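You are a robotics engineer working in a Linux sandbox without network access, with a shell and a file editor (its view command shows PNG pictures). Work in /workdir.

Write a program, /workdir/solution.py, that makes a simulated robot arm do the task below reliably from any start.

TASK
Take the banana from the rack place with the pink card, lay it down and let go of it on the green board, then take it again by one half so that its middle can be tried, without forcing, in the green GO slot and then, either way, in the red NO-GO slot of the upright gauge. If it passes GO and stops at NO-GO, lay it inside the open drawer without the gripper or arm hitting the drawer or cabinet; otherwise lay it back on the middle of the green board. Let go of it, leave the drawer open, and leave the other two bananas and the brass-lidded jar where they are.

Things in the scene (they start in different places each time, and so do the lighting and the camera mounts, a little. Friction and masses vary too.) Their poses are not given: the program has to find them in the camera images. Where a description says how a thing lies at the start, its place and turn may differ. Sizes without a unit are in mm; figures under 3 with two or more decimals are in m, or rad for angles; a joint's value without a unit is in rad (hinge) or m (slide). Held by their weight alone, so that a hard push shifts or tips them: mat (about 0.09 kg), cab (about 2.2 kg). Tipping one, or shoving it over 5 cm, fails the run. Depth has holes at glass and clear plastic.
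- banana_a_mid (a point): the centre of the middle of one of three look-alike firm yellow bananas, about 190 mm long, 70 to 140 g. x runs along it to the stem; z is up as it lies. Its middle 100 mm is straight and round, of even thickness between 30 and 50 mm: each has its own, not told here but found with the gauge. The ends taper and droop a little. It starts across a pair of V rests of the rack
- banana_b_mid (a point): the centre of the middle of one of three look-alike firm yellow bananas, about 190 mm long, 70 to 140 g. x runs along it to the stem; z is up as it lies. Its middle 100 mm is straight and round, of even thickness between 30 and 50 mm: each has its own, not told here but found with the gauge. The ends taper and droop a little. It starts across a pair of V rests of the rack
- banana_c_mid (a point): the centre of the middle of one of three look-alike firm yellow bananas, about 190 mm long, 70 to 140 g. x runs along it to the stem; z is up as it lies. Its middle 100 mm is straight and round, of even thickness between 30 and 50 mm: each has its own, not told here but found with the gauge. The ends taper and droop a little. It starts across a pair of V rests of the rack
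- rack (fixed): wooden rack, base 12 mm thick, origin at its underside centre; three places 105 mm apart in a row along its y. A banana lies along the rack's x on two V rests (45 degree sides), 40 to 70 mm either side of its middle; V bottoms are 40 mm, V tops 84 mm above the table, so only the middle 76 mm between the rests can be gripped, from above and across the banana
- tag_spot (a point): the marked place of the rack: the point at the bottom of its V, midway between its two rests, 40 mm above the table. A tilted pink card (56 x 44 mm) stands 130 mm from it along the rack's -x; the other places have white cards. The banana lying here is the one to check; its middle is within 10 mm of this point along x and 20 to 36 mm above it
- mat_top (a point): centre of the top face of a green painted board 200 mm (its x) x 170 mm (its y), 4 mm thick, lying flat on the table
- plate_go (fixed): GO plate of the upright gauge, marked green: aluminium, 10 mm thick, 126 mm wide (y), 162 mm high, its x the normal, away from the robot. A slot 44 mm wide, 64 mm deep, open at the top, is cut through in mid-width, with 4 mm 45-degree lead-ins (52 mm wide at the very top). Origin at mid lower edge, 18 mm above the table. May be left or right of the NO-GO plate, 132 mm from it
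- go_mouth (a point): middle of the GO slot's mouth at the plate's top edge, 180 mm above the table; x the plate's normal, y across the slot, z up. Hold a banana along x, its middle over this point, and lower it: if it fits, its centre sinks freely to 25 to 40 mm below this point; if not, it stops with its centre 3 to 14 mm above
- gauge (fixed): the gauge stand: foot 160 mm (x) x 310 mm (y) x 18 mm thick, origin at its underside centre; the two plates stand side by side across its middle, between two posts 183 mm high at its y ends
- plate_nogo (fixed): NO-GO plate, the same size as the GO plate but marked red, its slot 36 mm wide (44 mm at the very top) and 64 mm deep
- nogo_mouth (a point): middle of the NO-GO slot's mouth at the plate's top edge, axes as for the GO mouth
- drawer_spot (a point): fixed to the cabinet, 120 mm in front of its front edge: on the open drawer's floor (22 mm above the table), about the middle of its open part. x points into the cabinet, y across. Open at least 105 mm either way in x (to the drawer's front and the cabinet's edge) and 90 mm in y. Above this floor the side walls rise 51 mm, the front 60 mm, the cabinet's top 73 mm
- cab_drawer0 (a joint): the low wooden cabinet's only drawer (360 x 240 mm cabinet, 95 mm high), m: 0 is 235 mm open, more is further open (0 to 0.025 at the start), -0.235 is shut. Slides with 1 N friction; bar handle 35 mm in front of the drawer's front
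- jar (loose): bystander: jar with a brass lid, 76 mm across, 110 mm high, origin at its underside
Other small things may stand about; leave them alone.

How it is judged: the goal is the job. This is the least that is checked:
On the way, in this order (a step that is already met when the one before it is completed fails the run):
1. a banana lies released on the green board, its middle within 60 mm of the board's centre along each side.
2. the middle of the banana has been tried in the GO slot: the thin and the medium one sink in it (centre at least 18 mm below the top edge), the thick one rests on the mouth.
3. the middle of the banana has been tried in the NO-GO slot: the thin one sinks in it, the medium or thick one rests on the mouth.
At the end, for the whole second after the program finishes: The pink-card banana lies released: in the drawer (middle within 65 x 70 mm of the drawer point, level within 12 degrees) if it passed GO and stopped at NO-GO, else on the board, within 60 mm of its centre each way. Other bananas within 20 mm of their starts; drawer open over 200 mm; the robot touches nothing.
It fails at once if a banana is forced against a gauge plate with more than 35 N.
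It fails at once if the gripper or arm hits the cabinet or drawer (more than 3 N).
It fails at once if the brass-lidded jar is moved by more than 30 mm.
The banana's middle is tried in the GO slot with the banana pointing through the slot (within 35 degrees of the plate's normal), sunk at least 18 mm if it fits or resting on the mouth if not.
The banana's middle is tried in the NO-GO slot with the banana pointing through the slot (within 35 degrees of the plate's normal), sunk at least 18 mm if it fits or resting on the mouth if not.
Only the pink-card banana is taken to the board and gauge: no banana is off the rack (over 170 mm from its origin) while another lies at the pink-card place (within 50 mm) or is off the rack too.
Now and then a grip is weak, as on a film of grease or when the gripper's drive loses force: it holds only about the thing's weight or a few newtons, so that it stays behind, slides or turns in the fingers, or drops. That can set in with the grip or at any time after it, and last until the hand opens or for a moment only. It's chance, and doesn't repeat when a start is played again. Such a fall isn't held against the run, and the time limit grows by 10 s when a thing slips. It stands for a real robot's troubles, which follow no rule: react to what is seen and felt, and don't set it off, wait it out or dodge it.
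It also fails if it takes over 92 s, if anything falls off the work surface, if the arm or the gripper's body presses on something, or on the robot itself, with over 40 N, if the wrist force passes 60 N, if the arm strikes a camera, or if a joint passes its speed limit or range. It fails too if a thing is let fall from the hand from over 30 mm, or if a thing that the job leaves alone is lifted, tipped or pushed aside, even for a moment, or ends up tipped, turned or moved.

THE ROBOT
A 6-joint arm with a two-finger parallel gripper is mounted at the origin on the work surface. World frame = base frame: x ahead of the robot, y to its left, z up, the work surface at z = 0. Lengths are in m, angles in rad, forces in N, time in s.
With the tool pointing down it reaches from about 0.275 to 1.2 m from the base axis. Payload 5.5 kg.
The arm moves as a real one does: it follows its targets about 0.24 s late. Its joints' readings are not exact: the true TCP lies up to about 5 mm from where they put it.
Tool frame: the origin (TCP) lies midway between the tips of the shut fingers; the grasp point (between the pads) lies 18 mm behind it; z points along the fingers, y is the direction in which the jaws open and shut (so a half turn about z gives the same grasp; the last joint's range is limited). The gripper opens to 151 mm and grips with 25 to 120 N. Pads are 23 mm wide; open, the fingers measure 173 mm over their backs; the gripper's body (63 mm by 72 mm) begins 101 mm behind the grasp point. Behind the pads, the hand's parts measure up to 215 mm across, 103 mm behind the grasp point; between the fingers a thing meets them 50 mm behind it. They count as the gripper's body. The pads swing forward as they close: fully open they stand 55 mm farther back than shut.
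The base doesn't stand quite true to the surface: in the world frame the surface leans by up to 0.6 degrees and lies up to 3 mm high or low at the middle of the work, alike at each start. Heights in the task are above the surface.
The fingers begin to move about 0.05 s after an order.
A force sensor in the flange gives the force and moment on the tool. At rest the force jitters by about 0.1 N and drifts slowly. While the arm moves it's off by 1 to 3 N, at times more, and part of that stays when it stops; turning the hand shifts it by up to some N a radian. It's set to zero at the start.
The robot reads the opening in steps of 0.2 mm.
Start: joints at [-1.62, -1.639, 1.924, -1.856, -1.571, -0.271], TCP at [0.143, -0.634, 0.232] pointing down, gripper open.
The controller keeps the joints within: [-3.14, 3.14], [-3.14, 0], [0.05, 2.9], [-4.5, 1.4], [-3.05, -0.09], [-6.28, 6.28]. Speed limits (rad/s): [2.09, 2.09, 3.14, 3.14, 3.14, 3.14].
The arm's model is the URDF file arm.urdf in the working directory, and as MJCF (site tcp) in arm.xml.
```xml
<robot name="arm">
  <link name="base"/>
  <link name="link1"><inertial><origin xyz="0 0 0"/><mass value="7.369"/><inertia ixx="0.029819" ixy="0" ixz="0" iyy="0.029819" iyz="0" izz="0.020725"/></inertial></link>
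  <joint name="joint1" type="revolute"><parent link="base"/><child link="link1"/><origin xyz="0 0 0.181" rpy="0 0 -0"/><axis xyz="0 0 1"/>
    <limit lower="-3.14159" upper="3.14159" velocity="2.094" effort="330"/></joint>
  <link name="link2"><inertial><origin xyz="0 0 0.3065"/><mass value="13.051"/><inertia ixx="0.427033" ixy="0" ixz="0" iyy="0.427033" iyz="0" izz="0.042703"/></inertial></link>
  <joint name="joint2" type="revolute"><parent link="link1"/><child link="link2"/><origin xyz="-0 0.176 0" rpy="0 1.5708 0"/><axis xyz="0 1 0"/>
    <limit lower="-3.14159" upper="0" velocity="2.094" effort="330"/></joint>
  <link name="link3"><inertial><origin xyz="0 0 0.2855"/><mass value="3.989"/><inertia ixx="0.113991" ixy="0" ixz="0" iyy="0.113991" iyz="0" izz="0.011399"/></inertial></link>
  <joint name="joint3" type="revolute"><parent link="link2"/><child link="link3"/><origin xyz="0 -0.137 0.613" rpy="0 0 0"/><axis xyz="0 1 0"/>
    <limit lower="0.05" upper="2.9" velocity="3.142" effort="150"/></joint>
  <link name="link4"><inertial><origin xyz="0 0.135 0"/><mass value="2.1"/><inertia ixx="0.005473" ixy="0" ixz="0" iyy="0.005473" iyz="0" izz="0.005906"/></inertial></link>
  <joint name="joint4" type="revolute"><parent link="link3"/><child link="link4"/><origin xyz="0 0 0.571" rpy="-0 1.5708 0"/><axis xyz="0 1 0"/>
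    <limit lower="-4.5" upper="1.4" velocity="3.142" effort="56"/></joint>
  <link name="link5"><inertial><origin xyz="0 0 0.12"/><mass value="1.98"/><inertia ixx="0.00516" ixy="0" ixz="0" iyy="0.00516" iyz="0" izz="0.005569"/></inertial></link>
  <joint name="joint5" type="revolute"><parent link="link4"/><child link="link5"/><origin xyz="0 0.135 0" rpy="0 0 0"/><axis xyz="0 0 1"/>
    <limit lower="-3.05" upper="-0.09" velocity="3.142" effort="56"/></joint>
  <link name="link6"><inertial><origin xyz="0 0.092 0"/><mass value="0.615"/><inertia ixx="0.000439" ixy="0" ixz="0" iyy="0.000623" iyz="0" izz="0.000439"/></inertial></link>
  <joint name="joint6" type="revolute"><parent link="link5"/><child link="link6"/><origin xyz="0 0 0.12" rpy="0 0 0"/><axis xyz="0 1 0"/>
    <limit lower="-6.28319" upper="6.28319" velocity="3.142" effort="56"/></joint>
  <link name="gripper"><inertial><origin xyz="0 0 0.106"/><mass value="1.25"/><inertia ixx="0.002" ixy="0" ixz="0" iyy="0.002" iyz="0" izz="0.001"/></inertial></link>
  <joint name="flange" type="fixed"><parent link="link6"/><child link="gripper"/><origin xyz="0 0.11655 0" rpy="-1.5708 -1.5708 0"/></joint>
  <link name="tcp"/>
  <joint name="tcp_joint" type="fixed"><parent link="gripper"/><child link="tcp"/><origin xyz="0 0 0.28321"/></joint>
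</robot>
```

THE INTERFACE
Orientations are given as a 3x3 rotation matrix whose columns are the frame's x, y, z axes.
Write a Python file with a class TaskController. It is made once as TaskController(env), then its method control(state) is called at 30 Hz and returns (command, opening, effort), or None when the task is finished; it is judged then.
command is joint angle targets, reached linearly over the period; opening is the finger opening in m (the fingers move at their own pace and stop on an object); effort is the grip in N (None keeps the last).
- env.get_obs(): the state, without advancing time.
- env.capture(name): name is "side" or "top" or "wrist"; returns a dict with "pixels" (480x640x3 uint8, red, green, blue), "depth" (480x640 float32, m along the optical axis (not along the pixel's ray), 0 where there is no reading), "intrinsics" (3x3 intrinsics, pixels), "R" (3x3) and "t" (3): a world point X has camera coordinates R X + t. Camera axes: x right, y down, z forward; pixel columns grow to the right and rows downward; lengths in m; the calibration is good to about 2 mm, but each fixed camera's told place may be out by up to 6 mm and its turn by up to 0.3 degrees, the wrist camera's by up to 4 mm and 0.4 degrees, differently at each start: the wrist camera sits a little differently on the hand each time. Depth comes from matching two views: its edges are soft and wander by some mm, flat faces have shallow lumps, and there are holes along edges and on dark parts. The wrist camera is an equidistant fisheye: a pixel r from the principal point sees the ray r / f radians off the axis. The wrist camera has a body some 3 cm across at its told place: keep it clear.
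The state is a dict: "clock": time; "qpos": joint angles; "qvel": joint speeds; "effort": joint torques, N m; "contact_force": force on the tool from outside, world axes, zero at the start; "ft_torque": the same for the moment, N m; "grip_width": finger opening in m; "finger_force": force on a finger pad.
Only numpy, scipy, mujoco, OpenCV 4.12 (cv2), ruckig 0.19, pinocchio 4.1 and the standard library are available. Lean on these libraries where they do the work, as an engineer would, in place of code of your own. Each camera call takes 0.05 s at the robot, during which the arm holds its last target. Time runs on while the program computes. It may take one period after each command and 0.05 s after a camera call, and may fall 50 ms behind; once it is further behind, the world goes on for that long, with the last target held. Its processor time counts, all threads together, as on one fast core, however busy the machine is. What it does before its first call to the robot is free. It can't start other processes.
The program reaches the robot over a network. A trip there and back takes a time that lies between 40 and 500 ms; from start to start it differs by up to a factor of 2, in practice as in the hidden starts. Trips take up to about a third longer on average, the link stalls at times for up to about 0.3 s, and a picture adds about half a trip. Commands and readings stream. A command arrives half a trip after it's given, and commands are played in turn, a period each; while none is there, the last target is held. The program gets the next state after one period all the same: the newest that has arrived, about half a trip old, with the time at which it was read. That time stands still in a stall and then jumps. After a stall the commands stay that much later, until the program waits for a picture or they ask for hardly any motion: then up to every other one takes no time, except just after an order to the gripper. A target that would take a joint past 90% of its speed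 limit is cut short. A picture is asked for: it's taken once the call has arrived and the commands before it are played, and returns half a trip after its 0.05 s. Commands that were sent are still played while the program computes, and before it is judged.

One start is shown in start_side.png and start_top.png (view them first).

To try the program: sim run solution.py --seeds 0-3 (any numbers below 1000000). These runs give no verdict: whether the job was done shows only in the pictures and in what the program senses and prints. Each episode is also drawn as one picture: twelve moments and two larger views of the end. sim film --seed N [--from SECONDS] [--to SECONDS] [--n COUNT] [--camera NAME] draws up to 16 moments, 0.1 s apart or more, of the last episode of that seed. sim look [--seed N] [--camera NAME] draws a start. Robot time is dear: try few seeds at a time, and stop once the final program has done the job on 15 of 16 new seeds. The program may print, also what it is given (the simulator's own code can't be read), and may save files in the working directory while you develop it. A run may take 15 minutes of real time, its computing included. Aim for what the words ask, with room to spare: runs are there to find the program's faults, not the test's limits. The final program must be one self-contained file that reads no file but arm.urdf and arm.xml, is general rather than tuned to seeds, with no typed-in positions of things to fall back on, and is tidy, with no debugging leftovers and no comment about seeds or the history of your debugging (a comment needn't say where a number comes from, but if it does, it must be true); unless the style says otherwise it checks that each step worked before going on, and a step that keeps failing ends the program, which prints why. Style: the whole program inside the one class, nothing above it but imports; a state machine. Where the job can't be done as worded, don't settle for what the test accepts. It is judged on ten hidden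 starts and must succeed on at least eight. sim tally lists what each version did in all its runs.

View /workdir/start_side.png

View /workdir/start_top.png

```bash
cd /workdir; ls -la; cat arm.xml; sim --help; sim run --help; nproc; python -V
```

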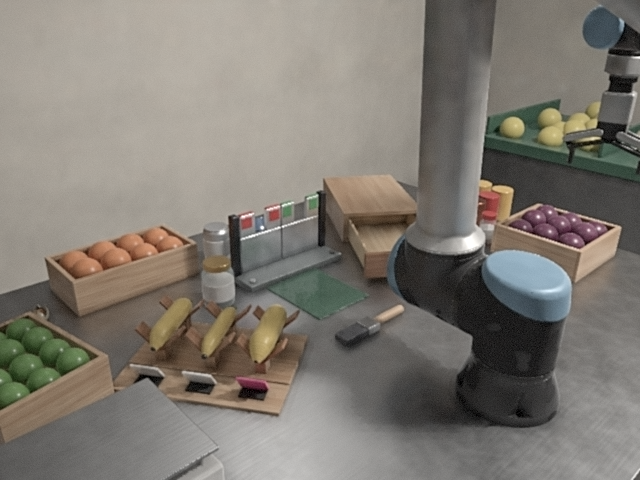

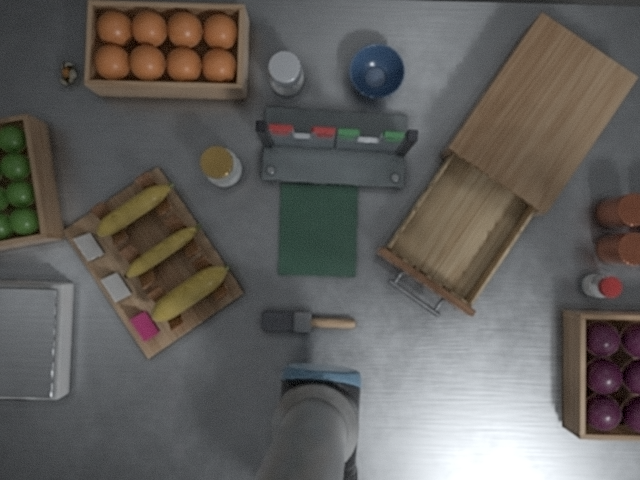

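```text
total 852
drwxr-xr-x  3 agent agent   4096 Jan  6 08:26 .
drwxr-xr-x 23 root  root    4096 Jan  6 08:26 ..
-rw-r--r--  1 agent agent   2863 Jan  1  1970 arm.urdf
-rw-r--r--  1 agent agent   1917 Jan  1  1970 arm.xml
drwxr-xr-x  2 agent agent   4096 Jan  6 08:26 pics
-rw-r--r--  1 agent agent 422248 Jan  1  1970 start_side.png
-rw-r--r--  1 agent agent 422356 Jan  1  1970 start_top.png
<mujoco model="arm">
  <compiler angle="radian" eulerseq="XYZ"/>
  <worldbody>
    <body name="link1" pos="0 0 0.181" euler="0 0 -0">
      <joint name="joint1" axis="0 0 1" range="-3.14159 3.14159" armature="7.42"/>
      <inertial pos="0 0 0" mass="7.369" fullinertia="0.029819 0.029819 0.020725 0 0 0"/>
      <body name="link2" pos="-0 0.176 0" euler="0 1.5708 0">
        <joint name="joint2" axis="0 1 0" range="-3.14159 0" armature="7.43"/>
        <inertial pos="0 0 0.3065" mass="13.051" fullinertia="0.427033 0.427033 0.042703 0 0 0"/>
        <body name="link3" pos="0 -0.137 0.613" euler="0 0 0">
          <joint name="joint3" axis="0 1 0" range="0.05 2.9" armature="2.79"/>
          <inertial pos="0 0 0.2855" mass="3.989" fullinertia="0.113991 0.113991 0.011399 0 0 0"/>
          <body name="link4" pos="0 0 0.571" euler="-0 1.5708 0">
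            <joint name="joint4" axis="0 1 0" range="-4.5 1.4" armature="0.85"/>
            <inertial pos="0 0.135 0" mass="2.1" fullinertia="0.005473 0.005473 0.005906 0 0 0"/>
            <body name="link5" pos="0 0.135 0" euler="0 0 0">
              <joint name="joint5" axis="0 0 1" range="-3.05 -0.09" armature="0.842"/>
              <inertial pos="0 0 0.12" mass="1.98" fullinertia="0.00516 0.00516 0.005569 0 0 0"/>
              <body name="link6" pos="0 0 0.12" euler="0 0 0">
                <joint name="joint6" axis="0 1 0" range="-6.28319 6.28319" armature="0.833"/>
                <inertial pos="0 0.092 0" mass="0.615" fullinertia="0.000439 0.000623 0.000439 0 0 0"/>
                <body name="gripper" pos="0 0.11655 0" euler="-1.5708 -1.5708 0">
                  <inertial pos="0 0 0.106" mass="1.25" diaginertia="0.002 0.002 0.001"/>
                  <site name="tcp" pos="0 0 0.28321"/>
                </body>
              </body>
            </body>
          </body>
        </body>
      </body>
    </body>
  </worldbody>
</mujoco>usage: sim [-h] {run,look,film,tally} ...

positional arguments:
  {run,look,film,tally}

options:
  -h, --help            show this help message and exit
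usage: sim run [-h] [--seeds SEEDS] [--film] program

positional arguments:
  program

options:
  -h, --help     show this help message and exit
  --seeds SEEDS
  --film
4
Python 3.13.15
```

```bash
cd /workdir; sim look --help; sim film --help; sim tally; for s in 1 2 3 4 5 6; do sim look --seed $s --camera top; done; sim look --seed 1 --camera wrist; ls pics
```

```text
usage: sim look [-h] [--seed SEED] [--camera CAMERA]

options:
  -h, --help       show this help message and exit
  --seed SEED
  --camera CAMERA
usage: sim film [-h] [--seed SEED] [--from START] [--to STOP] [--n N]
                [--camera CAMERA]

options:
  -h, --help       show this help message and exit
  --seed SEED
  --from START
  --to STOP
  --n N
  --camera CAMERA
no runs yet
picture: /workdir/pics/look_1.png
picture: /workdir/pics/look_2.png
picture: /workdir/pics/look_3.png
picture: /workdir/pics/look_4.png
picture: /workdir/pics/look_5.png
picture: /workdir/pics/look_6.png
picture: /workdir/pics/look_7.png
look_1.png
look_2.png
look_3.png
look_4.png
look_5.png
look_6.png
look_7.png
```

```bash
cd /workdir; python -c "
import cv2,numpy as np
I=[cv2.imread(f'pics/look_{i}.png') for i in range(1,7)]
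print(I[0].shape)
cv2.imwrite('m.png',np.vstack([np.hstack(I[:3]),np.hstack(I[3:])]))"
```

View /workdir/m.png

View /workdir/pics/look_7.png

```text
(480, 640, 3)
```

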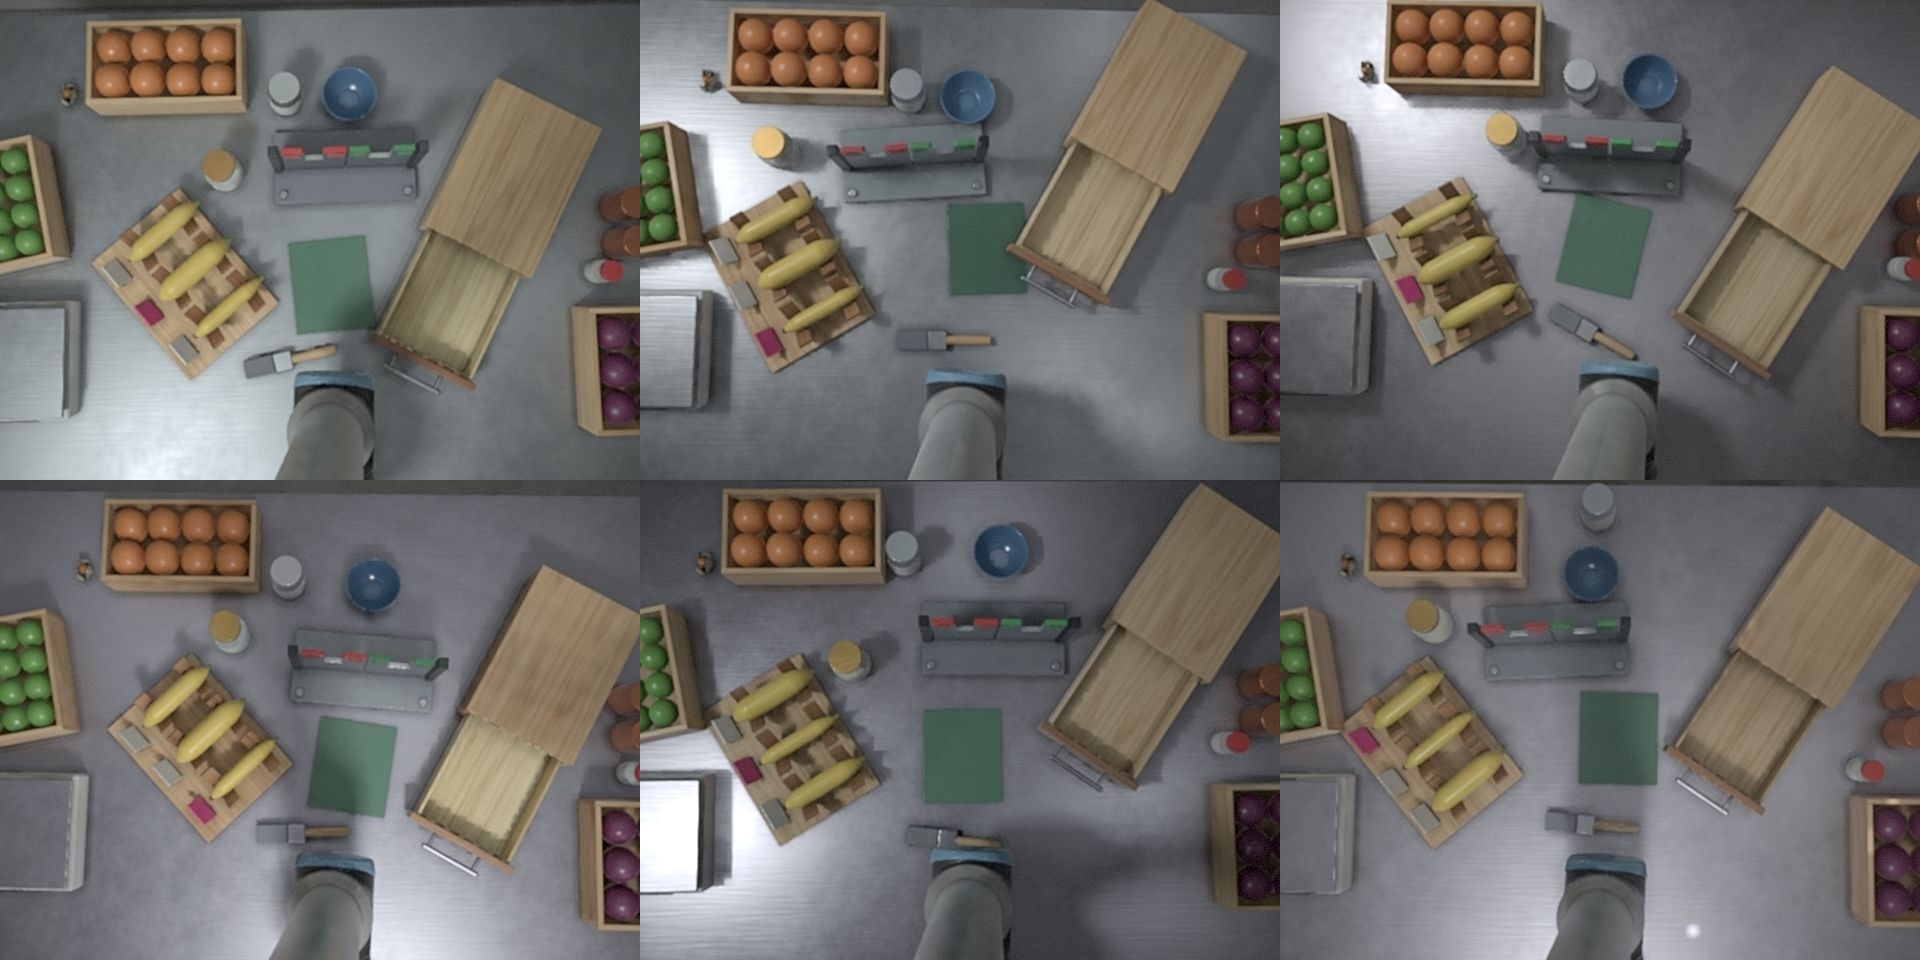

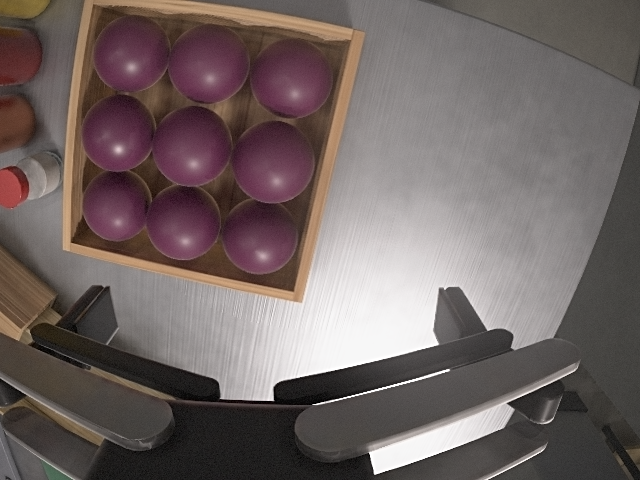

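```bash
cd /workdir; mkdir -p d; cat > grab.py <<'E'
import numpy as np, pickle, time, os
class TaskController:
    def __init__(s, env):
        s.env=env
    def control(s, st):
        out={'st':st}
        for n in ('top','side','wrist'):
            out[n]=s.env.capture(n)
            print(n, s.env.get_obs()['clock'])
        k=len(os.listdir('/workdir/d'))
        pickle.dump(out,open(f'/workdir/d/s{k}.pkl','wb'))
        print(k,st)
        return None
E
sim run grab.py --seeds 0-1; ls d pics
```

```text
seed 0: ran (1.94 s)
  peaks (forces smoothed over 0.04 s; joint_speed as a share of its limit): {'wrist_N': 0.03, 'joint_speed': 0.0}
  printed:
    top 0.15
    side 0.375
    wrist 0.5917
    1 {'clock': 0.0, 'qpos': array([-1.62000162, -1.6387007 ,  1.92420313, -1.85629964, -1.57080017,
           -0.27100439]), 'qvel': array([ 0.00036059, -0.00055967, -0.00136257, -0.00035524, -0.00153665,
            0.00045913]), 'effort': array([ 2.65279786e-01, -3.99251872e+01, -4.72519265e+01, -4.62037022e+00,
           -1.21712236e-03,  2.61118984e-02]), 'contact_force': array([0., 0., 0.]), 'ft_torque': array([-3.94050646e-05, -5.54441848e-04,  3.35387640e-04]), 'finger_force': 0.0, 'grip_width': 0.150752}
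seed 1: ran (1.82 s)
  peaks (forces smoothed over 0.04 s; joint_speed as a share of its limit): {'wrist_N': 0.03, 'joint_speed': 0.0}
  printed:
    top 0.125
    side 0.3083
    wrist 0.4917
    0 {'clock': 0.0, 'qpos': array([-1.6199996 , -1.63869885,  1.92420032, -1.85630165, -1.5707996 ,
           -0.27099904]), 'qvel': array([-4.24226045e-04, -6.43334278e-06, -1.19518606e-03,  6.98618034e-05,
            6.47242790e-04,  1.44938670e-03]), 'effort': array([  0.27935165, -40.01027961, -47.21980961,  -4.6107334 ,
             0.07048995,   0.06058411]), 'contact_force': array([0., 0., 0.]), 'ft_torque': array([0.0064263 , 0.00428395, 0.0024215 ]), 'finger_force': 0.0, 'grip_width': 0.150752}
2 run
d:
s0.pkl
s1.pkl

pics:
look_1.png
look_2.png
look_3.png
look_4.png
look_5.png
look_6.png
look_7.png
```

```bash
cd /workdir; cat > v.py <<'E'
import pickle,numpy as np,cv2,mujoco
np.set_printoptions(precision=4,suppress=True)
m=mujoco.MjModel.from_xml_path('arm.xml');d=mujoco.MjData(m)
for k in (0,1):
    o=pickle.load(open(f'd/s{k}.pkl','rb'))
    d.qpos[:]=o['st']['qpos'];mujoco.mj_kinematics(m,d)
    Rt=d.site_xmat[0].reshape(3,3);pt=d.site_xpos[0]
    print(Rt,pt)
    for n in ('top','side','wrist'):
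        c=o[n];print(n,c.keys(),c['intrinsics'],c['R'],-c['R'].T@c['t'])
    c=o['wrist'];print('in tool',Rt.T@c['R'].T,Rt.T@(-c['R'].T@c['t']-pt))
ims=[]
for n in ('top','side','wrist'):
    c=o[n];K=c['intrinsics'];v,u=np.mgrid[:480,:640];x=(u-K[0,2])/K[0,0];y=(v-K[1,2])/K[1,1]
    if n=='wrist':
        r=np.hypot(x,y)+1e-9;s=np.tan(r)/r;x=x*s;y=y*s
    P=(np.dstack([x,y,np.ones_like(x)])*c['depth'][...,None]-c['t'])@c['R']
    h=cv2.applyColorMap(np.clip((P[...,2]+.01)/.21*255,0,255).astype('uint8'),cv2.COLORMAP_TURBO);h[c['depth']==0]=0
    ims.append(np.vstack([c['pixels'][...,::-1],h]))
cv2.imwrite('m.png',np.hstack(ims))
E
python v.py
```

View /workdir/m.png

```text
[[ 0.22   -0.9755 -0.    ]
 [-0.9755 -0.22    0.    ]
 [-0.      0.     -1.    ]] [ 0.143  -0.6341  0.232 ]
top dict_keys(['pixels', 'depth', 'intrinsics', 'R', 't']) [[586.2857   0.     322.0831]
 [  0.     586.2857 228.9172]
 [  0.       0.       1.    ]] [[-0.0201 -0.9998 -0.0022]
 [-0.9965  0.0203 -0.0816]
 [ 0.0816  0.0005 -0.9967]] [0.436  0.0128 1.2866]
side dict_keys(['pixels', 'depth', 'intrinsics', 'R', 't']) [[574.0296   0.     315.3738]
 [  0.     574.0296 245.6562]
 [  0.       0.       1.    ]] [[-0.6927 -0.721  -0.0171]
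 [-0.2929  0.3029 -0.9069]
 [ 0.6591 -0.6232 -0.421 ]] [-0.3739  0.8685  0.7037]
wrist dict_keys(['pixels', 'depth', 'intrinsics', 'R', 't']) [[435.2455   0.     315.8979]
 [  0.     435.2455 237.3419]
 [  0.       0.       1.    ]] [[-0.9753 -0.2208 -0.0008]
 [-0.2066  0.9115  0.3556]
 [-0.0778  0.347  -0.9347]] [ 0.146  -0.7325  0.4564]
in tool [[ 0.0008 -0.9347 -0.3556]
 [ 1.      0.001  -0.0004]
 [ 0.0008 -0.3556  0.9347]] [ 0.0966  0.0187 -0.2244]
[[ 0.22   -0.9755 -0.    ]
 [-0.9755 -0.22    0.    ]
 [-0.      0.     -1.    ]] [ 0.143  -0.6341  0.232 ]
top dict_keys(['pixels', 'depth', 'intrinsics', 'R', 't']) [[586.2857   0.     322.0831]
 [  0.     586.2857 228.9172]
 [  0.       0.       1.    ]] [[-0.0073 -1.      0.0023]
 [-0.9974  0.0072 -0.0719]
 [ 0.0719 -0.0028 -0.9974]] [0.4534 0.0023 1.2655]
side dict_keys(['pixels', 'depth', 'intrinsics', 'R', 't']) [[574.0296   0.     315.3738]
 [  0.     574.0296 245.6562]
 [  0.       0.       1.    ]] [[-0.6784 -0.7345  0.0186]
 [-0.316   0.2689 -0.9099]
 [ 0.6633 -0.6231 -0.4145]] [-0.3735  0.8542  0.6893]
wrist dict_keys(['pixels', 'depth', 'intrinsics', 'R', 't']) [[435.2455   0.     315.8979]
 [  0.     435.2455 237.3419]
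 [  0.       0.       1.    ]] [[-0.9753 -0.2208 -0.0008]
 [-0.2066  0.9115  0.3556]
 [-0.0778  0.347  -0.9347]] [ 0.146  -0.7325  0.4564]
in tool [[ 0.0008 -0.9347 -0.3556]
 [ 1.      0.001  -0.0004]
 [ 0.0008 -0.3556  0.9347]] [ 0.0966  0.0187 -0.2244]
```

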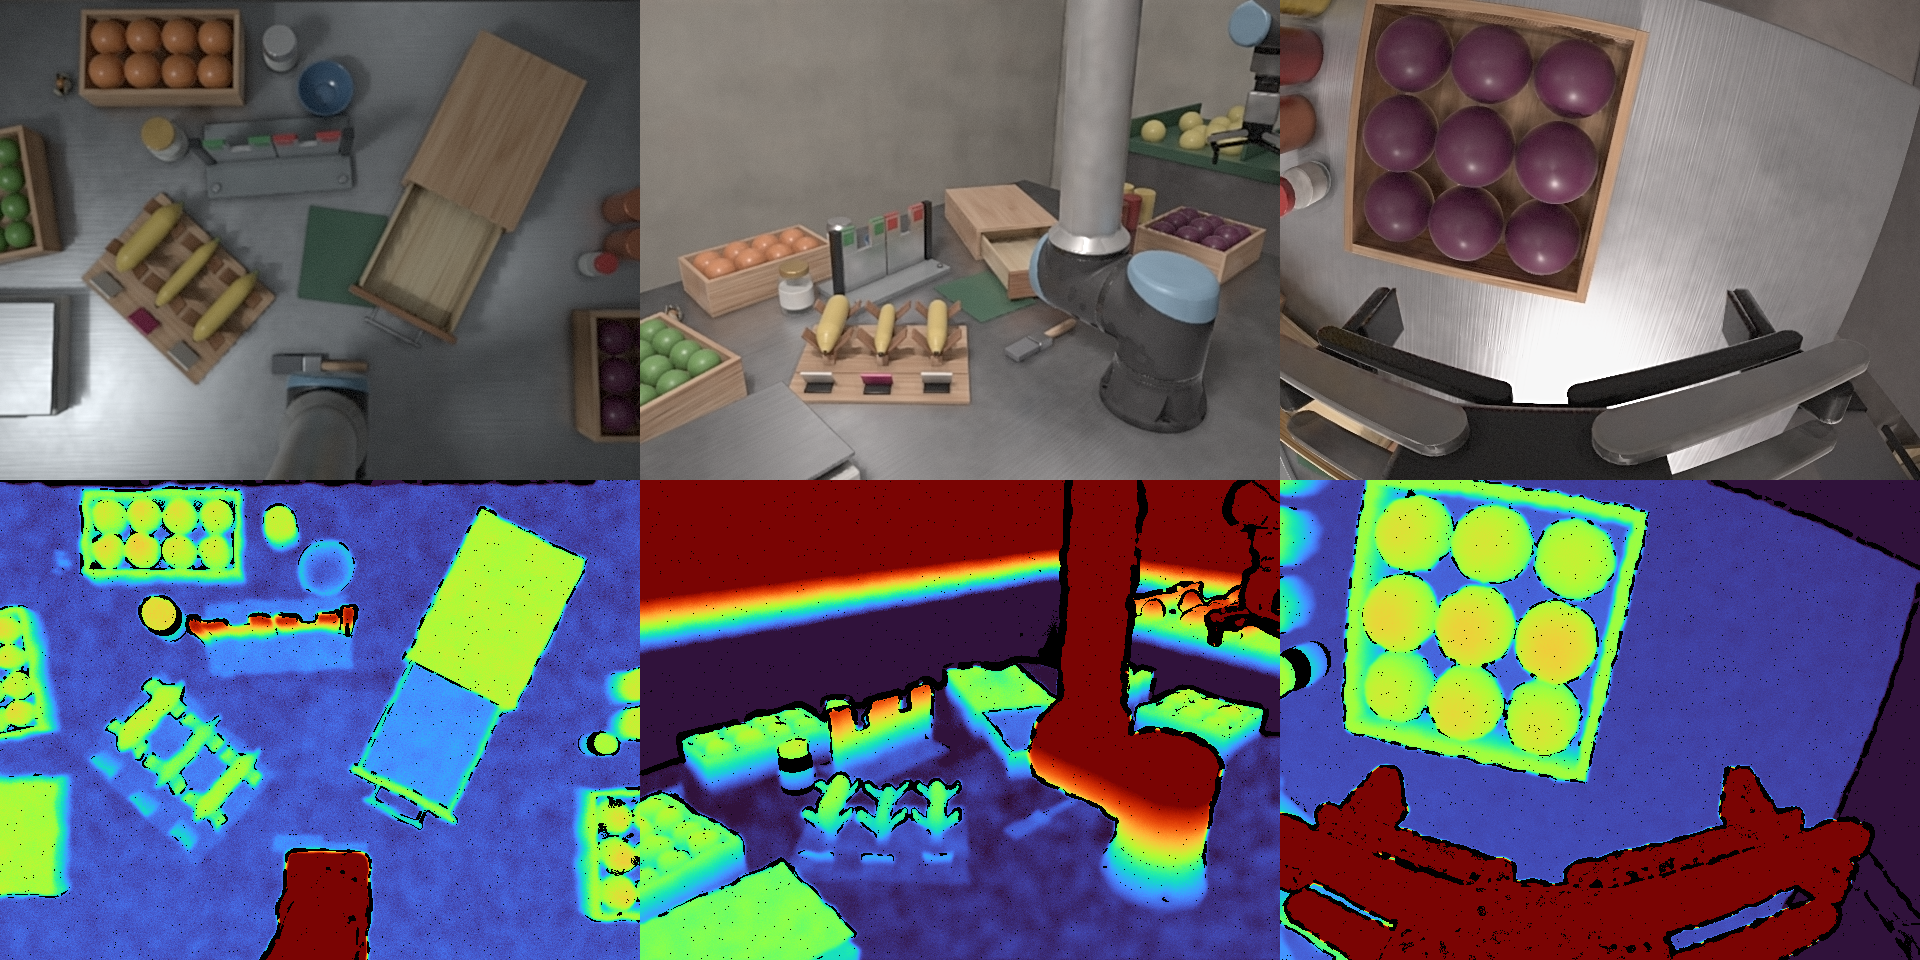

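```bash
cd /workdir; cat > survey.py <<'E'
import numpy as np, pickle, time, os, mujoco
from scipy.spatial.transform import Rotation as Rot
class TaskController:
    def __init__(s, env):
        s.env=env; s.m=mujoco.MjModel.from_xml_path('arm.xml'); s.d=mujoco.MjData(s.m); s.g=None; s.w=.15; s.log=[]
    def fk(s,q):
        s.d.qpos[:]=q; mujoco.mj_kinematics(s.m,s.d); mujoco.mj_comPos(s.m,s.d)
        return s.d.site_xpos[0].copy(), s.d.site_xmat[0].reshape(3,3).copy()
    def ik(s,P):
        c,n=np.cos(P[3]),np.sin(P[3]); R=np.array([[c,n,0],[n,-c,0],[0,0,-1]]); q=s.q.copy(); J=np.zeros((6,6))
        for _ in range(4):
            p,r=s.fk(q); mujoco.mj_jacSite(s.m,s.d,J[:3],J[3:],0)
            q+=np.linalg.solve(J,np.r_[P[:3]-p,Rot.from_matrix(R@r.T).as_rotvec()])
        return q
    def move(s,P,T):
        P=np.array(P);A=s.P.copy();n=int(T*30)
        for i in range(1,n+1):
            u=i/n;u=u**3*(10-15*u+6*u*u);s.P=A+(P-A)*u;s.q=s.ik(s.P);yield
        for i in range(15): yield
    def run(s):
        s.q=s.st['qpos'].copy();p,R=s.fk(s.q);s.P=np.r_[p,np.arctan2(R[1,0],R[0,0])]
        o={'top':s.env.capture('top'),'side':s.env.capture('side')}
        s.w=.075
        yield from s.move([.2,-.6,.3,-1.2],.7)
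        for nm,P,T in (('drawer',[.55,-.22,.27,-.4],1.6),('gauge',[.70,.03,.26,0],1.2),('board',[.5,.02,.2,0],1.),('rack',[.45,.33,.2,-.8],1.3)):
            yield from s.move(P,T)
            o[nm]=s.env.capture('wrist'); o[nm]['q']=s.q.copy()
            if nm=='board': o['side2']=s.env.capture('side')
            if nm=='drawer': s.w=.06
            if nm=='gauge': s.w=.075
        o['log']=s.log
        pickle.dump(o,open(f'/workdir/d/v{int(abs(o["top"]["t"][0])*1e6)}.pkl','wb'))
    def control(s, st):
        s.st=st
        if s.g is None: s.g=s.run()
        try: next(s.g)
        except StopIteration: return None
        s.log.append((st,s.q.copy()))
        return s.q,s.w,40
E
sim run survey.py --seeds 0-3; ls d pics
```

```text
seed 0: ran (11.08 s)
  peaks (forces smoothed over 0.04 s; joint_speed as a share of its limit): {'wrist_N': 1.9, 'joint_speed': 0.6}
seed 1: ran (10.83 s)
  peaks (forces smoothed over 0.04 s; joint_speed as a share of its limit): {'wrist_N': 1.88, 'joint_speed': 0.6}
seed 2: ran (11.33 s)
  peaks (forces smoothed over 0.04 s; joint_speed as a share of its limit): {'wrist_N': 2.4, 'joint_speed': 0.6}
seed 3: ran (10.74 s)
  peaks (forces smoothed over 0.04 s; joint_speed as a share of its limit): {'wrist_N': 1.89, 'joint_speed': 0.59}
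seed 0 drawn, picture: /workdir/pics/film_6_0.png
seed 1 drawn, picture: /workdir/pics/film_6_1.png
seed 2 drawn, picture: /workdir/pics/film_6_2.png
seed 3 drawn, picture: /workdir/pics/film_6_3.png
4 run
d:
s0.pkl
s1.pkl
v10360.pkl
v13655.pkl
v24439.pkl
v2652.pkl

pics:
film_6_0.png
film_6_1.png
film_6_2.png
film_6_3.png
look_1.png
look_2.png
look_3.png
look_4.png
look_5.png
look_6.png
look_7.png
```

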